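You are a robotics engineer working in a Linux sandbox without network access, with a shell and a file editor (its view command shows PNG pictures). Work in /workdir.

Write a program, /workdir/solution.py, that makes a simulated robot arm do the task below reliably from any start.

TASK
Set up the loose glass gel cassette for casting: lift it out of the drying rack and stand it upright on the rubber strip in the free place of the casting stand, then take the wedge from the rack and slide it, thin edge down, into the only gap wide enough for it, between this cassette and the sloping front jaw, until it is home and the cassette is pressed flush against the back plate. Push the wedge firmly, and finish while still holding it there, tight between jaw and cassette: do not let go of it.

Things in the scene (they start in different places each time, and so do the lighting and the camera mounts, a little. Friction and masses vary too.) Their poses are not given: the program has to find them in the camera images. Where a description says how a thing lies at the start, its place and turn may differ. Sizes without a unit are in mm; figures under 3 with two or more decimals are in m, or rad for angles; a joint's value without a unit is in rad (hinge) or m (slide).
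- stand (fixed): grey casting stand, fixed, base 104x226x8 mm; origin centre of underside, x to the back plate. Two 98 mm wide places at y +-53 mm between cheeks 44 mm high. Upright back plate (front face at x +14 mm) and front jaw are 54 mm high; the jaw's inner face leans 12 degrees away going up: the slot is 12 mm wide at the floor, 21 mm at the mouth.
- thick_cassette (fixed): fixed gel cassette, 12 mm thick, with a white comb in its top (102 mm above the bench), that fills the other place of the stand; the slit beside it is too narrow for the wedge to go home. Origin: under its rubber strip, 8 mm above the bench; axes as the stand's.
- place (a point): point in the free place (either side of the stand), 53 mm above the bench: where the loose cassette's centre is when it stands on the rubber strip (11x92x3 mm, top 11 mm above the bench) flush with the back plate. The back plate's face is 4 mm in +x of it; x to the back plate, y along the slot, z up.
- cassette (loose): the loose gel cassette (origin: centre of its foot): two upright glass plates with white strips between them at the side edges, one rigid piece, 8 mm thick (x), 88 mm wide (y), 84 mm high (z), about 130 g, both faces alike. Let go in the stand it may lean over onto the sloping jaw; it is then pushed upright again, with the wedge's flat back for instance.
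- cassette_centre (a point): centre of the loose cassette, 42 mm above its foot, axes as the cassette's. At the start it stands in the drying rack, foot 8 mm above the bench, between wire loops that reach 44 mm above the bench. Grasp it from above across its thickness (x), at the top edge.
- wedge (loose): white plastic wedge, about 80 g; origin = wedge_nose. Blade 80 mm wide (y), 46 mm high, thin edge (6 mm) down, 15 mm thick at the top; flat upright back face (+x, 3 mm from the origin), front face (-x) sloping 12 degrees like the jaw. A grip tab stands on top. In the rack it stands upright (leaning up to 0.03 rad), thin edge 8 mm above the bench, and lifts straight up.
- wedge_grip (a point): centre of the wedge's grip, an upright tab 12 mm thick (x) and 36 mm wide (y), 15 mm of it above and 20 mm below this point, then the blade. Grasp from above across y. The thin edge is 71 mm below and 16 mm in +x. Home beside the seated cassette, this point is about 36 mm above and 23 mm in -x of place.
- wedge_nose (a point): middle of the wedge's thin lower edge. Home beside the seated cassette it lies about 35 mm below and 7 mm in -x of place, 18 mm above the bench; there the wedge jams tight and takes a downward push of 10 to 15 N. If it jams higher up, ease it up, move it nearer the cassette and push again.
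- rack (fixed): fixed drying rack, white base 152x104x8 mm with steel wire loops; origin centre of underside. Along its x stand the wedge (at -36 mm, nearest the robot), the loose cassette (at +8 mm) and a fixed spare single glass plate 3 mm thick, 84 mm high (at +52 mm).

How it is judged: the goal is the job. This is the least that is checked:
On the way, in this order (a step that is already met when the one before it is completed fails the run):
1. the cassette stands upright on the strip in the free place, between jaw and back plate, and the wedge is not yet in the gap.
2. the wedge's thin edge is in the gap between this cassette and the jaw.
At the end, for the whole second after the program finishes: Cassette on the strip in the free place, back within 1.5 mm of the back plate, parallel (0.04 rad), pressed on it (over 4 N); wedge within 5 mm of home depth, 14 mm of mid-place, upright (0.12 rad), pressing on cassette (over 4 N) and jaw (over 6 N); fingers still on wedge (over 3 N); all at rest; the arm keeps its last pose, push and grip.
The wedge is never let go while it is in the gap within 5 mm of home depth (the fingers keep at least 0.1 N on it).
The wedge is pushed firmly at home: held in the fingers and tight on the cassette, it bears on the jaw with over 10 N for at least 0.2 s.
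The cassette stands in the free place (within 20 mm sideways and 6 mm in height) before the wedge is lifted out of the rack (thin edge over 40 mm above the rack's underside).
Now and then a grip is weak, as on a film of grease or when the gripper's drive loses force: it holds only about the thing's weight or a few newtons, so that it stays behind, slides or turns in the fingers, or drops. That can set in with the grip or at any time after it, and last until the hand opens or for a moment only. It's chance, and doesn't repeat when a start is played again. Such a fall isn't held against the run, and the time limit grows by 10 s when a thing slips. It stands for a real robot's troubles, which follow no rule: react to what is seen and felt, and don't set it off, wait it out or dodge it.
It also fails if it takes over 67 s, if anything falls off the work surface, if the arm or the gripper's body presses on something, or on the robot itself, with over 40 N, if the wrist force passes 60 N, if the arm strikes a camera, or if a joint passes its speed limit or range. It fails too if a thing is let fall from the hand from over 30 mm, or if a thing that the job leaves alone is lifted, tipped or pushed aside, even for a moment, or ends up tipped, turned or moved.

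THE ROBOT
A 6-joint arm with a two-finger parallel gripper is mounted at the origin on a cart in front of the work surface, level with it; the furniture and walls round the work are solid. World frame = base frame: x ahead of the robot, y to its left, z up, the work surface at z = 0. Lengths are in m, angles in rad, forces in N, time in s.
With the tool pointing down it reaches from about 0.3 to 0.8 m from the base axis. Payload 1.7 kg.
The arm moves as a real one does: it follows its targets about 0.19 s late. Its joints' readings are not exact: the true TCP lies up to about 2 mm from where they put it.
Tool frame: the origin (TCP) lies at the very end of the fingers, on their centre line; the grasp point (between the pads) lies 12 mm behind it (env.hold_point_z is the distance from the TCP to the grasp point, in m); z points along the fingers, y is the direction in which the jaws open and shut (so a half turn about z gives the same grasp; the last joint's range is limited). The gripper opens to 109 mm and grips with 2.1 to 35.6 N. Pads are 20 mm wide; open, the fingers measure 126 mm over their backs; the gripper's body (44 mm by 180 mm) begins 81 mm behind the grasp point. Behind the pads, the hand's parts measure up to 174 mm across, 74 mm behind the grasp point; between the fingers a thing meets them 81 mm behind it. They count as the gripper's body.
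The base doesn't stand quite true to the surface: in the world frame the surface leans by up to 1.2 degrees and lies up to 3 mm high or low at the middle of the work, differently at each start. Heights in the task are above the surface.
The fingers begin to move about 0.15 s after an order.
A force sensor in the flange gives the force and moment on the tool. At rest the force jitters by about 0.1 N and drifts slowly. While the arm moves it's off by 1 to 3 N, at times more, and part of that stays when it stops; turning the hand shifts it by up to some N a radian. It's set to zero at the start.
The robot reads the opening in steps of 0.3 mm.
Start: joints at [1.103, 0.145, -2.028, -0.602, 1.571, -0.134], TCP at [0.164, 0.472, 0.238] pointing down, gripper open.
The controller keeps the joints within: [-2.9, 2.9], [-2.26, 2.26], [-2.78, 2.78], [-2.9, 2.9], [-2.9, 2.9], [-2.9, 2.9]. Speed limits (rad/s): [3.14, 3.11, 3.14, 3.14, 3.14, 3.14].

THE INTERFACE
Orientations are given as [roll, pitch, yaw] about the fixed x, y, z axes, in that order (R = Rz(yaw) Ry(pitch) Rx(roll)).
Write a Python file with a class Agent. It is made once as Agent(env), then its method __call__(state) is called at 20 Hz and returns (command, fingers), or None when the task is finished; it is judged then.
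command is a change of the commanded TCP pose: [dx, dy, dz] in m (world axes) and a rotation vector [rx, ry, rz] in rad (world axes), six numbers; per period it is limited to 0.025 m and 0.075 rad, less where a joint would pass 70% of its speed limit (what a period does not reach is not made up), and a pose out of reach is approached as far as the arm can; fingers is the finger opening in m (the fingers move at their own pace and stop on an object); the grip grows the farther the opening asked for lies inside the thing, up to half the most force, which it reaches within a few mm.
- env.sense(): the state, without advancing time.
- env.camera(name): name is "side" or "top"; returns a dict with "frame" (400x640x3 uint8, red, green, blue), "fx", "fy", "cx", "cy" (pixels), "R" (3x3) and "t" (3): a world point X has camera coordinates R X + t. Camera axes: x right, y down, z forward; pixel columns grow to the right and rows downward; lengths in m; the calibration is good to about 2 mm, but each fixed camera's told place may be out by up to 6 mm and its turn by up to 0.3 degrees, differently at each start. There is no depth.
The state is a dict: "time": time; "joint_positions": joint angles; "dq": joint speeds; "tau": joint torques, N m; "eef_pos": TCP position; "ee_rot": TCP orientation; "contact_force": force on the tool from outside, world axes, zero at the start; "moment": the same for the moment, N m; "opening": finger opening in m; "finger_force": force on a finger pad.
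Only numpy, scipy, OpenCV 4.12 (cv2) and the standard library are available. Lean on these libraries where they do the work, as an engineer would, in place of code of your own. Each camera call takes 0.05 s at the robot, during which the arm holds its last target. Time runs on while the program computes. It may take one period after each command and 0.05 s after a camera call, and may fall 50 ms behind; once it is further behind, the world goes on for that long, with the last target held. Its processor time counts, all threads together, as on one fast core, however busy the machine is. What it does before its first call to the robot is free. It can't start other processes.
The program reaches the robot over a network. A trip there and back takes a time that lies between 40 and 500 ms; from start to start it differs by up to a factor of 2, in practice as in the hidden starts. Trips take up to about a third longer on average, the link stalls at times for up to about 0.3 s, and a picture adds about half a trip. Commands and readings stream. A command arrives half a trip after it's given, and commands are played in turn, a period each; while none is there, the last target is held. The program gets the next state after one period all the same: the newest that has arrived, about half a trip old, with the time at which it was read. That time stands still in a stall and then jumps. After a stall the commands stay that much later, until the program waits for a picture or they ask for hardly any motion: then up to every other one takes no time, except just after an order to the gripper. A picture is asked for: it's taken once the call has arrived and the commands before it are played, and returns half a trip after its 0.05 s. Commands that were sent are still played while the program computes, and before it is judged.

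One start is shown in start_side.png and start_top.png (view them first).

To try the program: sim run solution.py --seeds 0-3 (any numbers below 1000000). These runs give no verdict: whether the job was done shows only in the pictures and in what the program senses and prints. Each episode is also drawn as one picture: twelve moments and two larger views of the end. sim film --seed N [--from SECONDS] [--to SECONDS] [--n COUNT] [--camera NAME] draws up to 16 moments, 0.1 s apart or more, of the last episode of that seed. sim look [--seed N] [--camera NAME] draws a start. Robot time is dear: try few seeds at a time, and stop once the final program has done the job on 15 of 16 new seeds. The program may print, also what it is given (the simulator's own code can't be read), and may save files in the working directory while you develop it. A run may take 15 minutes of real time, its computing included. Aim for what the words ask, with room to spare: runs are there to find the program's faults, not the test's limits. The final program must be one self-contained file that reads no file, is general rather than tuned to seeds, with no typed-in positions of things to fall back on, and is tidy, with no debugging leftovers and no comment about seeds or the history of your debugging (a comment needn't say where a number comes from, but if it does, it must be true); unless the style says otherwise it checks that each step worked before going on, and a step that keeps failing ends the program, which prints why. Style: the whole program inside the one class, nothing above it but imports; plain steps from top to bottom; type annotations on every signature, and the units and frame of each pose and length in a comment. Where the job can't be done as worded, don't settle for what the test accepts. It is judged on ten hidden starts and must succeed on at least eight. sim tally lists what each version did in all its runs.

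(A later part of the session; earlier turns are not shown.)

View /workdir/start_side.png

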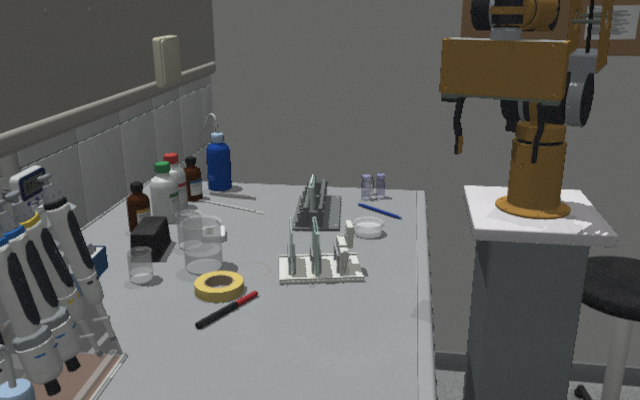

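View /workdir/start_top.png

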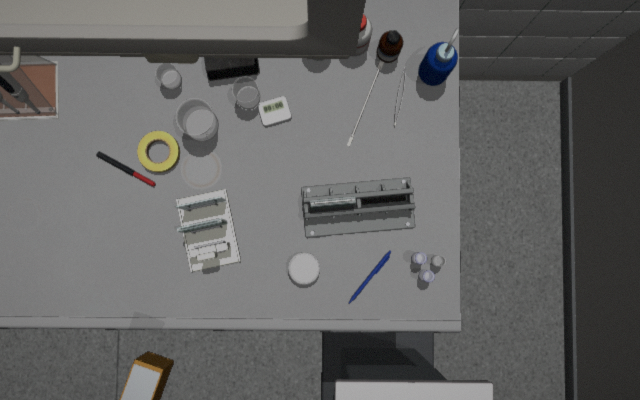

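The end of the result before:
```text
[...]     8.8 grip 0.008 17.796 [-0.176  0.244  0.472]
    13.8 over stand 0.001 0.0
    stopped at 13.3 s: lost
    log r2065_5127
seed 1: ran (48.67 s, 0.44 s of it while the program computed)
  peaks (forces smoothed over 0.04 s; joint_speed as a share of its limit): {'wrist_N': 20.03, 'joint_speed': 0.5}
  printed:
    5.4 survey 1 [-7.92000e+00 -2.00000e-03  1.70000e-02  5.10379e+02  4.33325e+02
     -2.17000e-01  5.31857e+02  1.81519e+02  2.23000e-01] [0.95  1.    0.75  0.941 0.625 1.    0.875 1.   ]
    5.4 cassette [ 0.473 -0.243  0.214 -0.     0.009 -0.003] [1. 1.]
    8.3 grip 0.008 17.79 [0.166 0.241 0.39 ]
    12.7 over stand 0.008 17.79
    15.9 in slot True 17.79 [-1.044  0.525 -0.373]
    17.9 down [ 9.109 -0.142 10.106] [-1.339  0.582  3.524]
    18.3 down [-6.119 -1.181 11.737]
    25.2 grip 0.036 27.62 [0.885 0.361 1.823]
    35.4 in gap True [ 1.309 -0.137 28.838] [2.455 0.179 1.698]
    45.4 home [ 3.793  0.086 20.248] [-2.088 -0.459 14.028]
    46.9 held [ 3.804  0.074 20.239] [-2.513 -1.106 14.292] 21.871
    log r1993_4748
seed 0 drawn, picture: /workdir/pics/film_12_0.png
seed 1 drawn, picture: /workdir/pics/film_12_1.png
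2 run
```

View /workdir/pics/film_12_0.png

View /workdir/pics/film_12_1.png

```bash
cd /workdir; cat > pl.py <<'E'
import pickle,sys,numpy as np
np.set_printoptions(precision=2,suppress=True,linewidth=200,floatmode='fixed',sign=' ')
d=pickle.load(open(f'log/{sys.argv[1]}.pkl','rb'));t0,t1,k=float(sys.argv[2]),float(sys.argv[3]),int(sys.argv[4])
F=d['world'][sys.argv[5] if len(sys.argv)>5 else 'stand'];R=F[:3,:3].T
c=d['L'][0][0]['eef_pos']*1e3
for i,(s,r,aim,z) in enumerate(d['L']):
    if r is not None:c=c+r[0][:3]*1e3
    if t0<=s['time']<=t1 and i%k==0: print(f"{s['time']:.2f}",R@(c-F[:3,3]),R@(s['eef_pos']*1e3-F[:3,3]),R@(s['contact_force']-z),R@s['moment'],r and round(r[1]*1e3,1),round(s['opening']*1e3,1),round(s['finger_force'],1))
E
python3 pl.py r2065_5127 8 13 2 rack; echo;  python3 pl.py r1993_4748 7.5 8.6 1 rack;echo; python3 pl.py r1993_4748 16.5 19.4 2;echo;python3 pl.py r1993_4748 24.4 27 2 rack;echo; python3 pl.py r1993_4748 32 47 4
```

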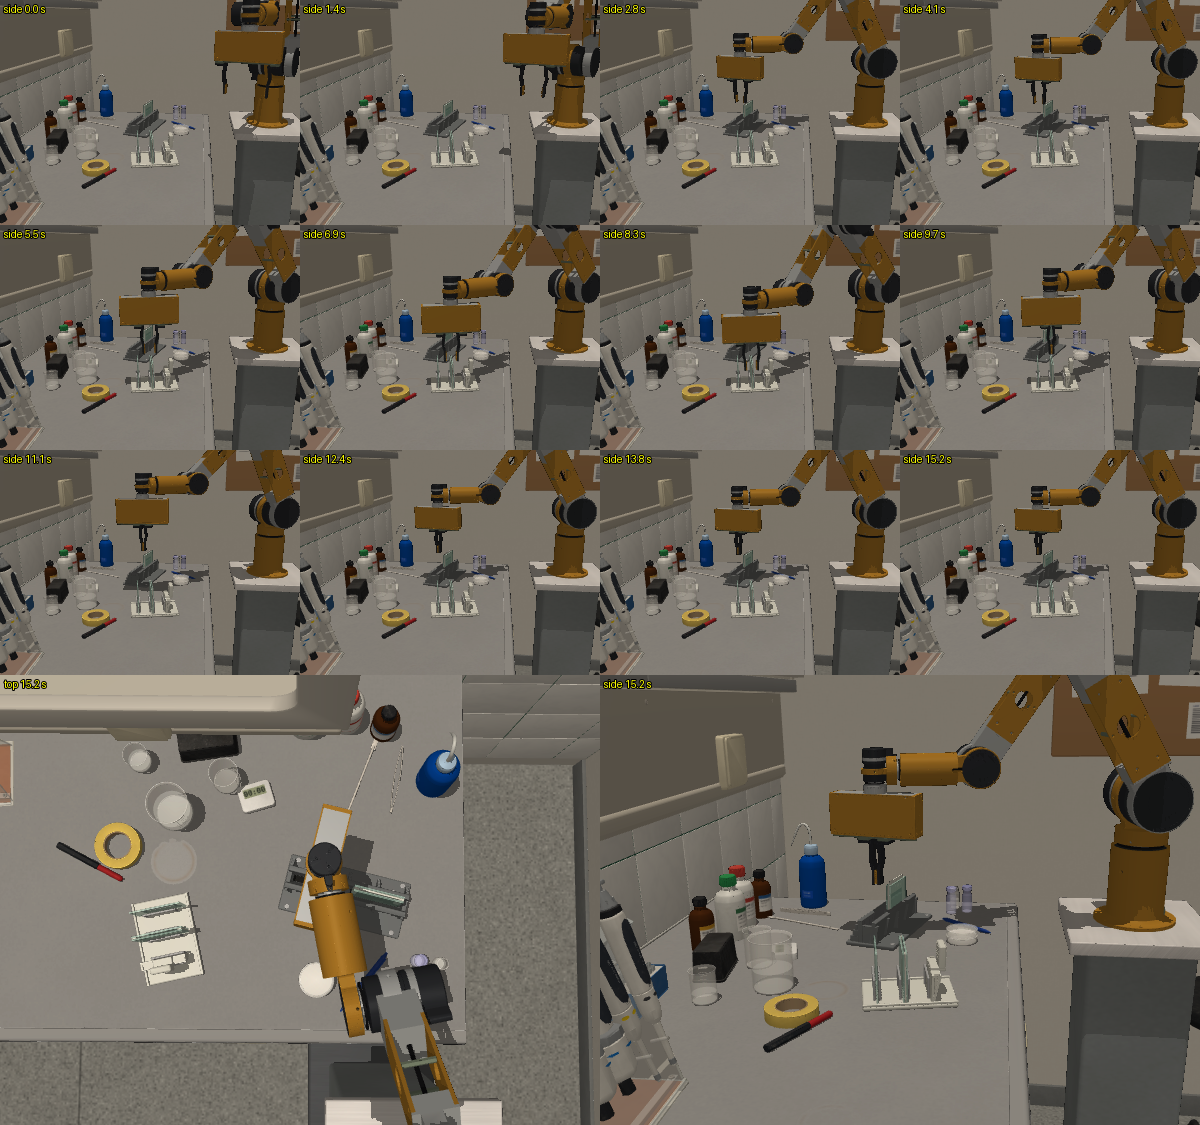

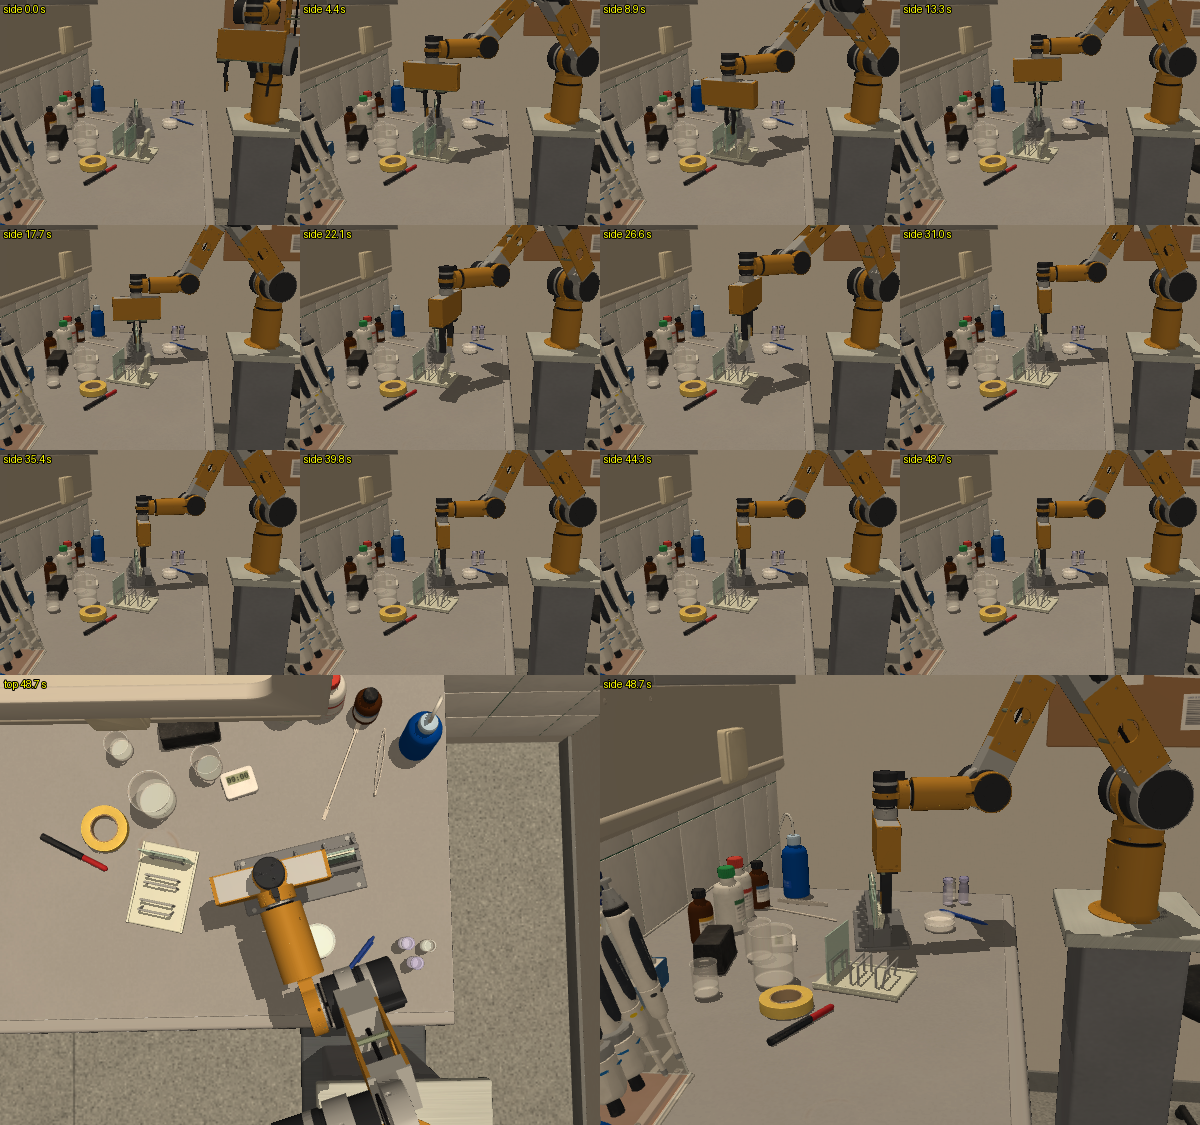

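```text
8.05 [  7.65   2.19  63.64] [  7.70   2.78  64.33] [-4.03  0.97  0.02] [ 0.02  0.15  0.01] 30.0 30.0 0.0
8.16 [  7.65   2.19  63.64] [  7.80   2.66  64.35] [ 0.01  0.08  0.16] [ 0.02  0.14 -0.00] 0.0 30.0 0.0
8.25 [  7.65   2.19  63.64] [  7.84   2.60  64.36] [-0.10 -0.07  0.43] [ 0.03  0.16  0.01] 0.0 30.0 0.0
8.35 [  7.65   2.19  63.64] [  7.85   2.55  64.34] [-0.32 -0.05  0.60] [ 0.02  0.15 -0.01] 0.0 30.0 0.0
8.46 [  7.65   2.19  63.64] [  7.88   2.53  64.35] [-0.06  0.15  0.34] [ 0.01  0.16  0.01] 0.0 30.0 0.0
8.55 [  7.65   2.19  63.64] [  7.88   2.51  64.35] [-0.29  0.14  0.19] [ 0.01  0.13 -0.01] 0.0 22.5 0.0
8.66 [  7.65   2.19  63.64] [  7.89   2.49  64.35] [-0.74 -0.02  0.17] [ 0.04  0.23  0.01] 0.0 7.9 17.8
8.76 [  7.65   2.19  64.11] [  7.88   2.50  64.35] [-0.18  0.24  0.47] [ 0.04  0.18  0.00] 0.0 7.9 17.8
8.86 [  7.65   2.19  67.82] [  7.88   2.50  64.35] [-0.28 -0.06  0.24] [ 0.01  0.17 -0.01] 0.0 7.9 7.5
8.96 [  7.65   2.19  75.00] [  7.88   2.50  64.35] [-0.10 -0.03  0.50] [ 0.02  0.17  0.02] 0.0 7.9 3.7
9.06 [  7.65   2.19  85.15] [  7.89   2.49  64.34] [-0.35  0.12  0.39] [ 0.01  0.18  0.01] 0.0 7.9 3.7
9.16 [  7.65   2.19  97.59] [  7.89   2.50  64.44] [-0.19 -0.03 -0.61] [ 0.04  0.19 -0.01] 0.0 7.9 3.7
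9.25 [   7.65    2.19  111.46] [  7.43   2.20  67.00] [ 0.07 -0.01 -0.70] [ 0.04  0.07 -0.01] 0.0 7.9 3.7
9.36 [   7.65    2.19  125.82] [  6.78   1.85  75.49] [ 2.47  0.72 -1.33] [ 0.04 -0.31 -0.03] 0.0 8.2 3.7
9.45 [   7.65    2.19  139.68] [  6.38   1.77  85.64] [ 0.65 -0.02 -0.46] [ 0.02 -0.04 -0.01] 0.0 8.2 3.6
9.55 [   7.65    2.19  152.12] [  6.79   2.14  98.95] [-0.29  0.09 -1.15] [ 0.02  0.16  0.01] 0.0 6.4 0.0
9.66 [   7.65    2.19  162.27] [   7.10    2.43  113.94] [ 0.00 -1.25  0.11] [ 0.00  0.14  0.01] 0.0 0.8 0.0
9.76 [   7.65    2.19  169.45] [   7.21    2.36  126.33] [ 0.09 -0.23 -0.54] [ 0.01  0.15  0.00] 0.0 0.5 0.0
9.85 [   7.65    2.19  173.17] [   7.13    2.19  137.53] [-0.23  0.05  0.04] [ 0.03  0.15 -0.00] 0.0 0.5 0.0
9.96 [   7.73    1.45  173.64] [   7.31    2.26  150.80] [-1.19 -0.24 -1.11] [-0.01  0.15 -0.00] 0.0 0.5 0.0
10.06 [  8.33  -4.48 173.64] [   7.51    2.36  161.21] [ 0.57  1.10 -0.18] [ 0.05  0.15 -0.01] 0.0 0.5 0.0
10.14 [  9.52 -16.08 173.64] [   7.79    2.47  167.67] [ 0.27  0.58 -0.93] [ 0.03  0.14  0.02] 0.0 0.5 0.0
10.25 [ 11.23 -32.89 173.64] [   7.94    2.41  172.27] [-0.85  0.20 -0.27] [ 0.03  0.16  0.02] 0.0 0.5 0.0
10.33 [ 13.41 -54.22 173.64] [   8.15    1.39  173.48] [-0.22  0.06 -1.00] [ 0.03  0.16 -0.01] 0.0 0.5 0.0
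10.46 [ 15.95 -79.19 173.64] [  9.93  -4.85 175.19] [ 0.33  1.32 -0.69] [ 0.08  0.11  0.00] 0.0 0.5 0.0
10.55 [  18.77 -106.78  173.64] [  9.45 -15.83 173.62] [ 0.19  0.69  0.32] [ 0.07  0.17  0.01] 0.0 0.5 0.0
10.66 [  21.74 -135.87  173.64] [ 11.41 -33.33 173.81] [ 0.92 -0.64  0.38] [ 0.05  0.14 -0.01] 0.0 0.5 0.0
10.76 [  24.73 -165.26  173.64] [ 13.79 -54.09 174.18] [-1.11  0.01  1.31] [ 0.08  0.15 -0.01] 0.0 0.5 0.0
10.86 [  27.64 -193.75  173.64] [ 16.42 -78.30 174.38] [-0.39  0.03 -0.59] [ 0.06  0.11  0.02] 0.0 0.5 0.0
10.96 [  30.33 -220.16  173.64] [  19.27 -105.18  174.49] [ 2.47  0.37 -0.81] [ 0.04  0.10  0.00] 0.0 0.5 0.0
11.06 [  32.71 -243.43  173.64] [  22.23 -133.63  174.59] [ 2.17  0.83  0.26] [ 0.03  0.11 -0.02] 0.0 0.5 0.0
11.16 [  34.66 -262.60  173.64] [  25.18 -162.52  174.67] [ 0.76  1.87 -1.42] [ 0.02  0.07  0.00] 0.0 0.5 0.0
11.26 [  36.12 -276.88  173.64] [  27.98 -190.69  174.71] [ 1.06 -0.58  0.25] [ 0.00  0.09  0.02] 0.0 0.5 0.0
11.36 [  37.02 -285.69  173.64] [  30.54 -216.94  174.72] [ 1.85 -0.79 -0.08] [ 0.01  0.06 -0.01] 0.0 0.5 0.0
11.45 [  37.32 -288.67  173.64] [  32.58 -238.42  174.71] [ 2.58 -0.87 -1.75] [ 0.00  0.05  0.01] 0.0 0.5 0.0
11.56 [  37.32 -288.67  171.06] [  34.53 -259.61  174.66] [ 2.15 -0.26  0.08] [ 0.01  0.04  0.01] 0.0 0.5 0.0
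11.66 [  37.32 -288.67  163.85] [  36.00 -274.06  174.67] [ 3.23 -0.99  0.51] [ 0.00  0.05  0.00] 0.0 0.5 0.0
11.76 [  37.32 -288.67  153.42] [  36.95 -282.85  174.70] [ 2.91 -0.87  0.35] [-0.01  0.05  0.01] 0.0 0.5 0.0
11.85 [  37.32 -288.67  141.85] [  37.52 -286.31  174.90] [ 3.03 -0.52 -0.27] [ 0.00  0.03 -0.00] 0.0 0.5 0.0
11.94 [  37.32 -288.67  131.43] [  38.34 -287.30  174.84] [ 3.98  0.02  0.20] [ 0.02  0.02  0.00] 0.0 0.5 0.0
12.06 [  37.32 -288.67  124.21] [  38.59 -287.58  167.48] [ 3.59  0.53 -0.05] [ 0.02  0.03  0.02] 0.0 0.5 0.0
12.16 [  37.32 -288.67  121.64] [  37.96 -287.75  155.92] [ 3.40  0.03 -0.53] [ 0.03  0.03 -0.01] 0.0 0.5 0.0
12.24 [  37.32 -288.67  121.64] [  37.62 -287.84  146.13] [ 3.38  0.40  0.19] [ 0.03  0.05  0.01] 0.0 0.5 0.0
12.36 [  37.32 -288.67  121.64] [  37.31 -287.97  134.08] [ 3.83  0.23 -0.35] [-0.02  0.02  0.01] 0.0 0.5 0.0
12.45 [  37.32 -288.67  121.64] [  37.12 -288.04  127.19] [ 2.64  0.09  0.22] [ 0.02  0.02 -0.01] 0.0 0.5 0.0
12.55 [  37.32 -288.67  121.64] [  37.17 -288.07  123.67] [ 3.57  0.03  0.34] [-0.00  0.03 -0.01] 0.0 0.5 0.0
12.65 [  37.32 -288.67  121.64] [  37.62 -288.08  123.25] [ 3.60 -0.05  0.30] [ 0.03  0.01  0.00] 0.0 0.5 0.0
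12.76 [  37.20 -288.69  121.45] [  37.87 -288.09  123.38] [ 3.46 -0.10  0.35] [ 0.03  0.05 -0.02] 0.0 0.5 0.0
12.84 [  37.08 -288.72  121.26] [  37.85 -288.10  123.23] [ 3.52 -0.11  0.32] [ 0.02  0.02 -0.00] 0.0 0.5 0.0
12.95 [  37.08 -288.72  121.26] [  37.75 -288.30  122.90] [ 3.30 -0.46  0.21] [ 0.01  0.02 -0.01] 0.0 0.5 0.0

7.53 [ 8.14 -0.94 63.39] [ 8.10 -0.33 64.20] [ 0.03  0.90  0.23] [ 0.01 -0.01 -0.01] 30.0 30.0 0.0
7.59 [ 8.14 -0.94 63.39] [ 8.08 -0.33 64.18] [ 0.14  0.79  0.40] [ 0.02  0.01 -0.00] 30.0 30.0 0.0
7.64 [ 8.14 -0.94 63.39] [ 8.08 -0.33 64.18] [ 0.17  0.76  0.42] [-0.01 -0.02  0.01] 30.0 30.0 0.0
7.69 [ 8.14 -0.94 63.39] [ 8.08 -0.33 64.18] [ 0.03 -0.01 -0.12] [ 0.02 -0.01 -0.00] 0.0 30.0 0.0
7.74 [ 8.14 -0.94 63.39] [ 8.14 -0.39 64.18] [ 0.29 -0.09  0.48] [ 0.01 -0.03  0.01] 0.0 30.0 0.0
7.78 [ 8.14 -0.94 63.39] [ 8.17 -0.40 64.18] [ 0.21 -0.17  0.14] [ 0.03 -0.01 -0.01] 0.0 30.0 0.0
7.83 [ 8.14 -0.94 63.39] [ 8.18 -0.42 64.18] [ 0.16 -0.01  0.22] [ 0.02 -0.01  0.01] 0.0 30.0 0.0
7.88 [ 8.14 -0.94 63.39] [ 8.20 -0.44 64.19] [ 0.23 -0.05  0.27] [ 0.02 -0.03 -0.01] 0.0 30.0 0.0
7.93 [ 8.14 -0.94 63.39] [ 8.22 -0.45 64.19] [ 0.35  0.09  0.34] [ 0.03 -0.02  0.01] 0.0 30.0 0.0
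7.99 [ 8.14 -0.94 63.39] [ 8.22 -0.47 64.18] [ 0.50  0.09  0.50] [ 0.01 -0.04 -0.01] 0.0 28.2 0.0
8.04 [ 8.14 -0.94 63.39] [ 8.24 -0.48 64.18] [ 0.35 -0.29  0.38] [ 0.02 -0.03  0.00] 0.0 22.5 0.0
8.08 [ 8.14 -0.94 63.39] [ 8.24 -0.48 64.18] [ 0.43 -0.11  0.45] [ 0.02 -0.01  0.01] 0.0 16.6 0.0
8.14 [ 8.14 -0.94 63.39] [ 8.28 -0.50 64.19] [ 1.02 -1.27  1.76] [-0.14 -0.05 -0.02] 0.0 7.9 3.7
8.19 [ 8.14 -0.94 63.39] [ 8.25 -0.48 64.18] [ 0.18  0.41  0.44] [ 0.05  0.02  0.00] 0.0 7.9 17.8
8.24 [ 8.14 -0.94 63.39] [ 8.25 -0.49 64.18] [ 0.12  0.09  0.49] [ 0.02  0.02 -0.01] 0.0 7.9 17.8
8.28 [ 8.14 -0.94 63.86] [ 8.25 -0.48 64.19] [ 0.17  0.24  0.39] [ 0.02  0.00 -0.00] 0.0 7.9 17.8
8.34 [ 8.14 -0.94 65.26] [ 8.25 -0.49 64.18] [ 0.56  0.14  0.49] [ 0.03  0.01 -0.01] 0.0 7.9 17.8
8.39 [ 8.14 -0.94 67.58] [ 8.24 -0.49 64.18] [ 0.35  0.08  0.46] [ 0.03  0.02 -0.00] 0.0 7.9 17.8
8.44 [ 8.14 -0.94 70.76] [ 8.25 -0.49 64.18] [ 0.06  0.28  0.48] [ 0.02  0.02 -0.02] 0.0 7.9 17.8
8.49 [ 8.14 -0.94 74.75] [ 8.26 -0.50 64.18] [ 0.40  0.30  0.40] [ 0.03  0.02 -0.01] 0.0 7.9 17.8
8.54 [ 8.14 -0.94 79.50] [ 8.26 -0.49 64.18] [ 0.16  0.23  0.42] [ 0.04  0.02  0.00] 0.0 7.9 17.8
8.58 [ 8.14 -0.94 84.91] [ 8.25 -0.49 64.18] [ 0.14  0.20  0.44] [ 0.04  0.04  0.01] 0.0 7.9 17.8

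16.51 [  7.90  52.60  69.40] [  8.22  53.12  71.93] [-0.62 -0.05 -0.21] [ 0.01 -0.02 -0.04] 7.0 7.9 17.8
16.61 [  7.90  52.60  69.00] [  8.26  53.14  71.52] [-0.45  0.29  0.00] [ 0.02 -0.02 -0.03] 7.0 7.9 17.8
16.71 [  7.90  52.60  68.60] [  8.30  53.14  71.11] [-0.56  0.37 -0.01] [ 0.01 -0.01 -0.02] 7.0 7.9 17.8
16.81 [  7.90  52.60  68.20] [  8.34  53.14  70.71] [-0.63  0.38  0.11] [ 0.03 -0.02 -0.02] 7.0 7.9 17.8
16.91 [  7.90  52.60  67.80] [  8.38  53.14  70.34] [-0.44  0.11 -0.26] [ 0.03 -0.03 -0.01] 7.0 7.9 17.8
17.00 [  7.90  52.60  67.40] [  8.42  53.13  70.00] [-0.61  0.32  0.24] [ 0.02 -0.02 -0.01] 7.0 7.9 17.8
17.11 [  7.90  52.60  67.00] [  8.47  53.14  69.59] [-0.57  0.23  0.17] [ 0.00 -0.03 -0.02] 7.0 7.9 17.8
17.21 [  7.90  52.60  66.60] [  8.53  53.15  69.23] [-0.52  0.91  0.02] [ 0.03 -0.03 -0.01] 7.0 7.9 17.8
17.31 [  7.90  52.60  66.20] [  8.58  53.14  68.87] [-0.22  0.40 -0.21] [ 0.03 -0.03 -0.02] 7.0 7.9 17.8
17.41 [  7.90  52.60  65.80] [  8.62  53.16  68.50] [-0.42  0.29 -0.37] [ 0.02 -0.03 -0.03] 7.0 7.9 17.8
17.51 [  7.90  52.60  65.40] [  8.67  53.16  68.13] [-0.13  0.23 -0.43] [ 0.01 -0.03 -0.02] 7.0 7.9 17.8
17.60 [  7.90  52.60  65.00] [  8.72  53.08  67.80] [-0.06  0.29  0.16] [ 0.01 -0.02 -0.04] 7.0 7.9 17.8
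17.71 [  7.90  52.60  64.60] [  8.82  52.86  67.40] [-0.17  0.63 -0.47] [ 0.02 -0.01 -0.03] 7.0 7.9 17.8
17.81 [  7.90  52.60  64.20] [  8.92  52.86  67.11] [-0.40  0.67  1.44] [ 0.01  0.06 -0.01] 7.0 7.9 17.8
17.91 [  7.90  52.60  64.20] [  9.15  52.86  67.09] [-2.89  0.21  5.50] [-0.08  0.70 -0.02] 7.0 7.9 17.8
18.01 [  7.90  52.60  64.20] [  9.34  52.87  67.07] [-4.91 -0.07  8.57] [-0.18  1.13 -0.02] 7.0 7.9 17.9
18.11 [  7.90  52.60  64.20] [  9.57  52.87  67.05] [-5.66 -0.54 10.80] [-0.26  1.36 -0.02] 7.0 7.9 17.9
18.20 [  7.90  52.60  64.20] [  9.70  52.89  67.06] [-6.13 -1.02 11.77] [-0.28  1.44 -0.02] 7.0 7.9 18.0
18.31 [  7.90  52.60  64.20] [  9.76  52.88  67.06] [-6.31 -1.37 11.83] [-0.29  1.48 -0.03] 26.0 7.9 18.0
18.40 [  7.90  52.60  64.20] [  9.76  52.90  67.05] [-6.20 -1.25 11.74] [-0.30  1.48 -0.03] 26.0 7.9 18.0
18.51 [  7.90  52.60  64.20] [  9.76  52.88  67.04] [-6.59 -1.31 11.92] [-0.30  1.48 -0.00] 26.0 7.9 18.0
18.61 [  7.90  52.60  64.20] [  9.46  52.89  66.27] [-0.16  0.32  0.81] [ 0.01 -0.01 -0.03] 26.0 16.6 0.0
18.71 [  7.90  52.60  64.20] [  9.27  52.88  65.71] [-0.06 -0.38  1.14] [-0.00 -0.01 -0.03] 26.0 24.8 0.0
18.81 [  7.90  52.60  66.92] [  9.22  52.88  65.64] [ 0.30 -0.15  1.34] [ 0.02 -0.03 -0.05] 26.0 25.9 0.0
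18.91 [  7.90  52.60  74.55] [  8.74  52.84  65.28] [ 0.12 -0.56  1.16] [-0.00 -0.03 -0.06] 26.0 25.9 0.0
19.01 [  7.90  52.60  85.58] [  8.60  52.83  65.18] [ 0.02 -0.63  1.49] [ 0.00 -0.05 -0.04] 26.0 26.1 0.0
19.10 [  7.90  52.60  97.82] [  8.30  52.80  65.20] [ 0.41 -0.04  1.00] [ 0.02 -0.05 -0.04] 26.0 26.1 0.0
19.20 [   7.90   52.60  108.85] [  6.52  52.67  68.44] [-0.21 -0.08  0.23] [ 0.01 -0.05 -0.03] 26.0 26.1 0.0
19.31 [   7.90   52.60  116.48] [  5.51  52.63  78.86] [ 0.38 -0.22 -0.24] [ 0.00 -0.02 -0.04] 26.0 26.1 0.0

24.44 [-53.27  -1.73  55.23] [-51.06   1.19  60.89] [-12.03  -8.01  17.22] [-1.21  0.65 -0.09] 56.0 56.1 8.4
24.54 [-53.27  -1.73  55.23] [-51.06   1.18  60.88] [-12.09  -8.17  17.68] [-1.23  0.65 -0.11] 56.0 56.1 8.5
24.64 [-53.27  -1.73  55.23] [-51.05   1.18  60.87] [-12.19  -8.11  17.55] [-1.23  0.67 -0.09] 56.0 56.1 8.6
24.74 [-53.27  -1.73  55.23] [-51.06   1.18  60.87] [ 0.14  0.02  0.32] [-1.24  0.66 -0.11] 28.0 56.1 8.6
24.84 [-53.27  -1.73  55.23] [-51.07   1.19  60.87] [-0.21 -0.08  0.49] [-1.23  0.67 -0.09] 28.0 56.1 8.6
24.94 [-53.27  -1.73  55.23] [-51.05   1.19  60.88] [-0.09  0.00  0.23] [-1.24  0.65 -0.10] 28.0 56.1 8.6
25.04 [-53.27  -1.73  55.23] [-51.04   1.17  60.87] [ 0.64 -0.51 -0.05] [-1.24  0.49 -0.18] 28.0 48.6 8.3
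25.14 [-53.27  -1.73  55.23] [-51.62   1.62  60.90] [ 1.56  0.48  2.59] [-1.16  0.37 -0.21] 28.0 35.8 28.0
25.24 [-53.27  -1.73  57.36] [-51.57   1.57  60.88] [ 0.75  0.48  1.81] [-1.23  0.54 -0.23] 28.0 35.8 27.6
25.34 [-53.27  -1.73  63.56] [-51.56   1.56  60.88] [ 0.64  0.57  1.80] [-1.25  0.54 -0.21] 28.0 35.8 27.6
25.44 [-53.27  -1.73  73.35] [-51.56   1.56  60.88] [ 0.57  0.51  1.98] [-1.23  0.58 -0.21] 28.0 35.8 27.6
25.54 [-53.27  -1.73  85.92] [-51.65   1.52  60.89] [ 2.50  3.56 -0.24] [-0.47  0.13 -0.16] 28.0 35.8 28.0
25.64 [-53.27  -1.73 100.26] [-52.37  -0.46  61.47] [ 13.13   6.20 -17.70] [ 0.39 -1.94 -0.26] 28.0 35.8 26.3
25.74 [-53.27  -1.73 115.20] [-53.40  -1.87  66.68] [ 11.52   4.73 -18.70] [ 0.18 -1.63 -0.24] 28.0 35.8 26.2
25.83 [-53.27  -1.73 129.54] [-54.67  -2.75  75.21] [  6.03   5.14 -17.53] [ 0.04 -0.34 -0.07] 28.0 35.8 25.0
25.94 [-53.27  -1.73 142.11] [-55.33  -2.79  89.18] [  4.47   4.37 -17.84] [ 0.01  0.05 -0.03] 28.0 35.8 24.4
26.04 [-53.27  -1.73 151.90] [-55.14  -2.32 103.97] [  4.39   4.71 -17.65] [ 0.01  0.04 -0.06] 28.0 35.8 24.4
26.13 [-53.27  -1.73 158.10] [-55.03  -2.00 117.33] [  3.12   4.19 -18.44] [ 0.01  0.04 -0.04] 28.0 35.8 24.4
26.24 [-53.27  -1.73 160.23] [-54.96  -1.70 131.79] [  4.97   4.47 -18.16] [ 0.01  0.03 -0.03] 28.0 35.8 24.4
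26.34 [-52.23  -5.38 160.23] [-54.97  -1.55 142.83] [  4.12   5.29 -18.59] [ 0.03  0.04 -0.03] 28.0 35.8 24.4
26.44 [-49.18 -16.05 160.23] [-54.70  -1.10 151.91] [  3.62   4.82 -17.99] [-0.01  0.04 -0.03] 28.0 35.8 24.4
26.54 [-44.32 -33.04 160.23] [-54.52  -0.81 157.42] [  3.81   4.48 -18.16] [ 0.03  0.04 -0.05] 28.0 35.8 24.4
26.63 [-37.98 -55.17 160.23] [-53.14  -1.99 160.52] [  3.60   5.44 -17.13] [ 0.07  0.02 -0.05] 28.0 35.8 24.4
26.74 [-30.60 -80.95 160.23] [-51.10 -12.01 159.95] [  3.14   4.71 -17.35] [ 0.05  0.05 -0.05] 28.0 35.8 24.4
26.80 [ -22.69 -108.61  160.23] [-49.10 -20.05 159.50] [  3.16   4.48 -17.12] [ 0.03  0.03 -0.03] 28.0 35.8 24.4
26.94 [ -14.77 -136.27  160.23] [-41.32 -45.93 159.83] [  3.01   5.99 -16.69] [ 0.03  0.04 -0.01] 28.0 35.8 24.4

32.18 [-17.96  52.68 107.15] [-17.95  53.03 112.77] [-0.05  0.41 -0.10] [ 0.01  0.03 -0.01] 28.0 35.8 24.4
32.38 [-17.89  52.68 105.15] [-17.01  53.09 111.16] [ 0.35  0.55  0.11] [ 0.01 -0.01 -0.00] 28.0 35.8 24.4
32.58 [-17.82  52.68 103.15] [-16.44  53.14 108.61] [ 0.26  0.04  0.37] [ 0.01  0.01 -0.02] 28.0 35.8 24.4
32.77 [-17.75  52.68 101.15] [-16.83  53.09 106.06] [-0.14  0.70  0.66] [ 0.00  0.00  0.01] 28.0 35.8 24.4
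32.98 [-17.68  52.68  99.15] [-17.26  53.05 103.60] [ 0.30  0.26  1.23] [-0.01  0.01 -0.03] 28.0 35.8 24.4
33.18 [-17.48  52.68  97.17] [-17.35  53.03 101.44] [ 0.41 -0.05  1.25] [-0.01  0.01 -0.02] 28.0 35.8 24.4
33.38 [-17.17  52.68  95.21] [-17.32  53.02  99.43] [ 0.16 -0.22  0.69] [-0.00  0.01 -0.01] 28.0 35.8 24.4
33.58 [-16.86  52.68  93.26] [-17.09  53.03  97.45] [-0.14  0.42  0.77] [-0.01  0.02 -0.02] 28.0 35.8 24.4
33.78 [-16.55  52.68  91.30] [-16.81  53.05  95.47] [ 0.71  0.03  0.53] [ 0.01  0.03 -0.02] 28.0 35.8 24.4
33.98 [-16.24  52.68  89.35] [-16.55  53.06  93.57] [ 0.67 -0.54  0.27] [-0.01  0.03 -0.01] 28.0 35.8 24.4
34.18 [-15.93  52.68  87.39] [-16.30  53.08  91.48] [ 0.60  0.06  0.58] [-0.01  0.02 -0.02] 28.0 35.8 24.4
34.38 [-15.62  52.68  85.43] [-16.08  53.09  89.46] [-0.01 -0.25  0.84] [-0.02  0.02 -0.01] 28.0 35.8 24.4
34.58 [-15.31  52.68  83.48] [-15.88  53.09  87.43] [ 0.23  0.17  1.49] [ 0.02  0.01 -0.01] 28.0 35.8 24.4
34.77 [-15.00  52.68  81.52] [-15.62  52.82  85.49] [ 0.54 -0.18  0.57] [ 0.00 -0.02 -0.01] 28.0 35.8 24.5
34.98 [-14.68  52.68  79.57] [-15.31  52.82  83.52] [ 1.53 -0.18  1.40] [ 0.00 -0.25 -0.05] 28.0 35.8 24.8
35.18 [-14.36  52.68  77.61] [-15.03  52.84  81.62] [ 2.44 -0.02  2.08] [ 0.01 -0.53 -0.07] 28.0 35.8 25.3
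35.37 [-14.08  52.68  76.03] [-14.67  52.86  79.84] [ 2.46  0.18  1.70] [ 0.01 -0.54 -0.11] 28.0 35.8 25.3
35.58 [-14.01  52.68  75.58] [-14.19  52.90  77.71] [ 1.96 -0.13  1.70] [ 0.03 -0.46 -0.11] 28.0 35.8 25.2
35.78 [-13.94  52.68  75.13] [-13.94  52.96  76.64] [ 1.87 -0.31  2.16] [-0.02 -0.41 -0.10] 28.0 35.8 25.1
35.98 [-13.89  52.68  74.68] [-13.83  52.97  76.21] [ 1.35  0.42  2.23] [ 0.01 -0.32 -0.10] 28.0 35.8 25.0
36.18 [-13.84  52.68  74.24] [-13.73  52.98  75.76] [ 1.14  0.20  2.50] [ 0.01 -0.26 -0.11] 28.0 35.8 24.9
36.38 [-13.80  52.68  73.79] [-13.64  52.99  75.34] [ 1.13  0.13  2.42] [ 0.02 -0.26 -0.08] 28.0 35.8 24.9
36.58 [-13.75  52.68  73.34] [-13.56  52.99  74.92] [ 1.31 -0.14  1.78] [ 0.01 -0.23 -0.09] 28.0 35.8 24.9
36.78 [-13.71  52.68  72.89] [-13.47  53.00  74.51] [ 1.54 -0.21  1.80] [ 0.02 -0.24 -0.11] 28.0 35.8 24.9
36.98 [-13.66  52.68  72.44] [-13.40  53.00  74.10] [ 1.41 -0.47  2.24] [ 0.02 -0.29 -0.11] 28.0 35.8 25.0
37.18 [-13.62  52.68  72.00] [-13.33  53.00  73.66] [ 1.68 -0.06  2.03] [ 0.01 -0.32 -0.11] 28.0 35.8 25.0
37.38 [-13.56  52.68  71.55] [-13.26  53.01  73.26] [ 2.03  0.01  1.89] [-0.00 -0.37 -0.11] 28.0 35.8 25.1
37.58 [-13.51  52.68  71.12] [-13.20  53.01  72.83] [ 1.45 -0.12  2.92] [ 0.01 -0.26 -0.22] 28.0 35.8 25.2
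37.78 [-13.51  52.68  70.72] [-13.15  53.01  72.42] [ 0.81 -0.15  4.16] [ 0.01 -0.10 -0.37] 28.0 35.8 25.3
37.98 [-13.51  52.68  70.35] [-13.12  53.02  72.01] [-0.32  0.10  4.94] [ 0.02  0.07 -0.51] 28.0 35.8 25.4
38.18 [-13.51  52.68  70.03] [-13.08  53.02  71.65] [-1.18  0.07  6.22] [ 0.03  0.30 -0.67] 28.0 35.8 25.5
38.38 [-13.53  52.68  69.75] [-13.05  53.02  71.36] [-2.85 -0.44  8.02] [-0.00  0.64 -0.82] 28.0 35.8 25.7
38.58 [-13.59  52.68  69.51] [-13.00  53.01  71.18] [-5.18 -1.02 10.37] [-0.09  1.09 -0.60] 28.0 35.8 24.9
38.78 [-13.81  52.68  69.40] [-12.98  53.02  71.15] [-10.06  -1.53  14.09] [-0.16  2.01 -0.62] 28.0 35.8 25.1
38.98 [-14.14  52.67  69.38] [-12.97  53.02  71.14] [-12.64  -1.69  15.66] [-0.22  2.51 -0.62] 28.0 35.8 25.2
39.18 [-14.49  52.67  69.34] [-12.94  53.03  71.13] [-10.72  -1.47  12.47] [-0.20  2.13 -0.36] 28.0 35.8 24.5
39.38 [-14.79  52.66  69.22] [-12.93  53.03  71.14] [-10.51  -1.69  12.16] [-0.18  2.12 -0.35] 28.0 35.8 24.5
39.58 [-15.11  52.66  69.06] [-12.94  53.03  71.15] [-10.14  -1.49   9.43] [-0.19  2.00 -0.34] 28.0 35.8 24.2
39.77 [-15.31  52.66  68.81] [-12.93  53.03  71.15] [-8.05 -1.03  8.92] [-0.15  1.63 -0.33] 28.0 35.8 24.0
39.98 [-15.49  52.66  68.56] [-12.94  53.03  71.14] [-7.41 -0.88  8.74] [-0.13  1.49 -0.33] 28.0 35.8 23.9
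40.17 [-15.68  52.66  68.34] [-12.94  53.03  71.13] [-7.44 -0.73  9.75] [-0.13  1.54 -0.33] 28.0 35.8 23.8
40.38 [-15.88  52.66  68.16] [-12.92  53.03  71.13] [-7.76 -0.83 10.94] [-0.16  1.60 -0.35] 28.0 35.8 23.7
40.58 [-16.07  52.66  68.00] [-12.92  53.02  71.12] [-7.27 -0.86 10.93] [-0.15  1.57 -0.34] 28.0 35.8 23.6
40.78 [-16.25  52.66  67.84] [-12.91  53.02  71.13] [-6.76 -0.73 11.11] [-0.15  1.45 -0.34] 28.0 35.8 23.4
40.98 [-16.40  52.66  67.68] [-12.91  53.03  71.11] [-5.88 -0.75 11.04] [-0.13  1.34 -0.35] 28.0 35.8 23.3
41.18 [-16.53  52.66  67.52] [-12.91  53.02  71.11] [-5.30 -0.66 10.97] [-0.13  1.27 -0.34] 28.0 35.8 23.1
41.38 [-16.65  52.66  67.38] [-12.91  53.01  71.09] [-5.68 -0.76 11.81] [-0.14  1.28 -0.33] 28.0 35.8 23.1
41.58 [-16.79  52.66  67.25] [-12.89  53.02  71.11] [-5.61 -0.51 12.21] [-0.13  1.28 -0.36] 28.0 35.8 23.0
41.78 [-16.92  52.66  67.14] [-12.90  53.03  71.10] [-5.59 -0.63 12.93] [-0.15  1.26 -0.36] 28.0 35.8 22.9
41.98 [-17.03  52.66  67.04] [-12.90  53.02  71.08] [-5.03 -0.68 12.69] [-0.13  1.21 -0.38] 28.0 35.8 22.8
42.18 [-17.13  52.66  66.93] [-12.90  53.02  71.08] [-4.51 -0.56 12.70] [-0.13  1.14 -0.35] 28.0 35.8 22.7
42.38 [-17.23  52.66  66.83] [-12.90  53.02  71.07] [-4.46 -0.70 12.80] [-0.13  1.07 -0.36] 28.0 35.8 22.6
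42.58 [-17.31  52.66  66.73] [-12.90  53.02  71.07] [-4.09 -0.69 13.08] [-0.13  1.09 -0.36] 28.0 35.8 22.6
42.78 [-17.40  52.66  66.63] [-12.88  53.02  71.08] [-4.15 -0.95 12.81] [-0.12  1.06 -0.35] 28.0 35.8 22.4
42.98 [-17.49  52.66  66.54] [-12.89  53.02  71.07] [-4.15 -0.38 13.25] [-0.13  1.05 -0.33] 28.0 35.8 22.4
43.18 [-17.58  52.66  66.46] [-12.88  53.03  71.07] [-3.98 -0.46 13.62] [-0.14  1.04 -0.33] 28.0 35.8 22.3
43.38 [-17.66  52.66  66.39] [-12.88  53.03  71.07] [-4.16 -0.53 13.68] [-0.13  1.03 -0.34] 28.0 35.8 22.3
43.58 [-17.74  52.66  66.31] [-12.88  53.03  71.07] [-3.59 -0.53 13.47] [-0.12  0.99 -0.35] 28.0 35.8 22.2
43.78 [-17.80  52.66  66.24] [-12.88  53.02  71.06] [-3.27 -0.18 13.66] [-0.10  0.93 -0.33] 28.0 35.8 22.1
43.98 [-17.88  52.66  66.17] [-12.86  53.02  71.06] [-4.03 -0.61 13.85] [-0.14  1.07 -0.23] 28.0 35.8 22.0
44.17 [-17.91  52.66  66.05] [-12.87  53.01  71.06] [-0.94 -0.20 11.20] [-0.08  0.48 -0.22] 28.0 35.8 21.8
44.38 [-17.94  52.66  65.95] [-12.87  53.02  71.04] [-3.12 -0.54 14.21] [-0.12  0.88 -0.22] 28.0 35.8 21.9
44.58 [-18.02  52.66  65.93] [-12.85  53.02  71.04] [-4.38 -0.85 15.83] [-0.16  1.11 -0.17] 28.0 35.8 22.1
44.78 [-18.11  52.66  65.91] [-12.86  53.02  71.03] [-4.32 -0.88 15.55] [-0.17  1.11 -0.17] 28.0 35.8 22.1
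44.98 [-18.18  52.66  65.88] [-12.86  53.01  71.03] [-3.08 -0.91 14.69] [-0.14  0.93 -0.19] 28.0 35.8 22.0
45.18 [-18.22  52.66  65.82] [-12.86  53.01  71.04] [-2.40 -0.67 14.07] [-0.12  0.75 -0.18] 28.0 35.8 21.9
45.38 [-18.24  52.66  65.78] [-12.85  53.02  71.04] [-2.09 -0.46 14.03] [-0.13  0.72 -0.18] 28.0 35.8 21.8
45.58 [-18.24  52.66  65.78] [-12.85  53.02  71.04] [-2.43 -0.82 14.44] [-0.14  0.74 -0.15] 28.0 35.8 21.9
45.77 [-18.24  52.66  65.78] [-12.85  53.02  71.04] [-2.39 -0.59 14.63] [-0.13  0.78 -0.15] 28.0 35.8 21.9
45.98 [-18.24  52.66  65.78] [-12.85  53.02  71.04] [-2.48 -0.69 14.39] [-0.14  0.78 -0.17] 28.0 35.8 21.9
46.18 [-18.24  52.66  65.78] [-12.84  53.02  71.04] [-2.45 -0.90 14.54] [-0.13  0.78 -0.15] 28.0 35.8 21.9
46.38 [-18.24  52.66  65.78] [-12.85  53.02  71.03] [-2.48 -0.64 14.31] [-0.12  0.78 -0.14] 28.0 35.8 21.9
46.58 [-18.24  52.66  65.78] [-12.84  53.02  71.04] [-2.55 -0.66 14.45] [-0.14  0.79 -0.17] 28.0 35.8 21.9
46.78 [-18.24  52.66  65.78] [-12.85  53.02  71.03] [-2.46 -0.86 14.38] [-0.13  0.78 -0.17] 28.0 35.8 21.9
```

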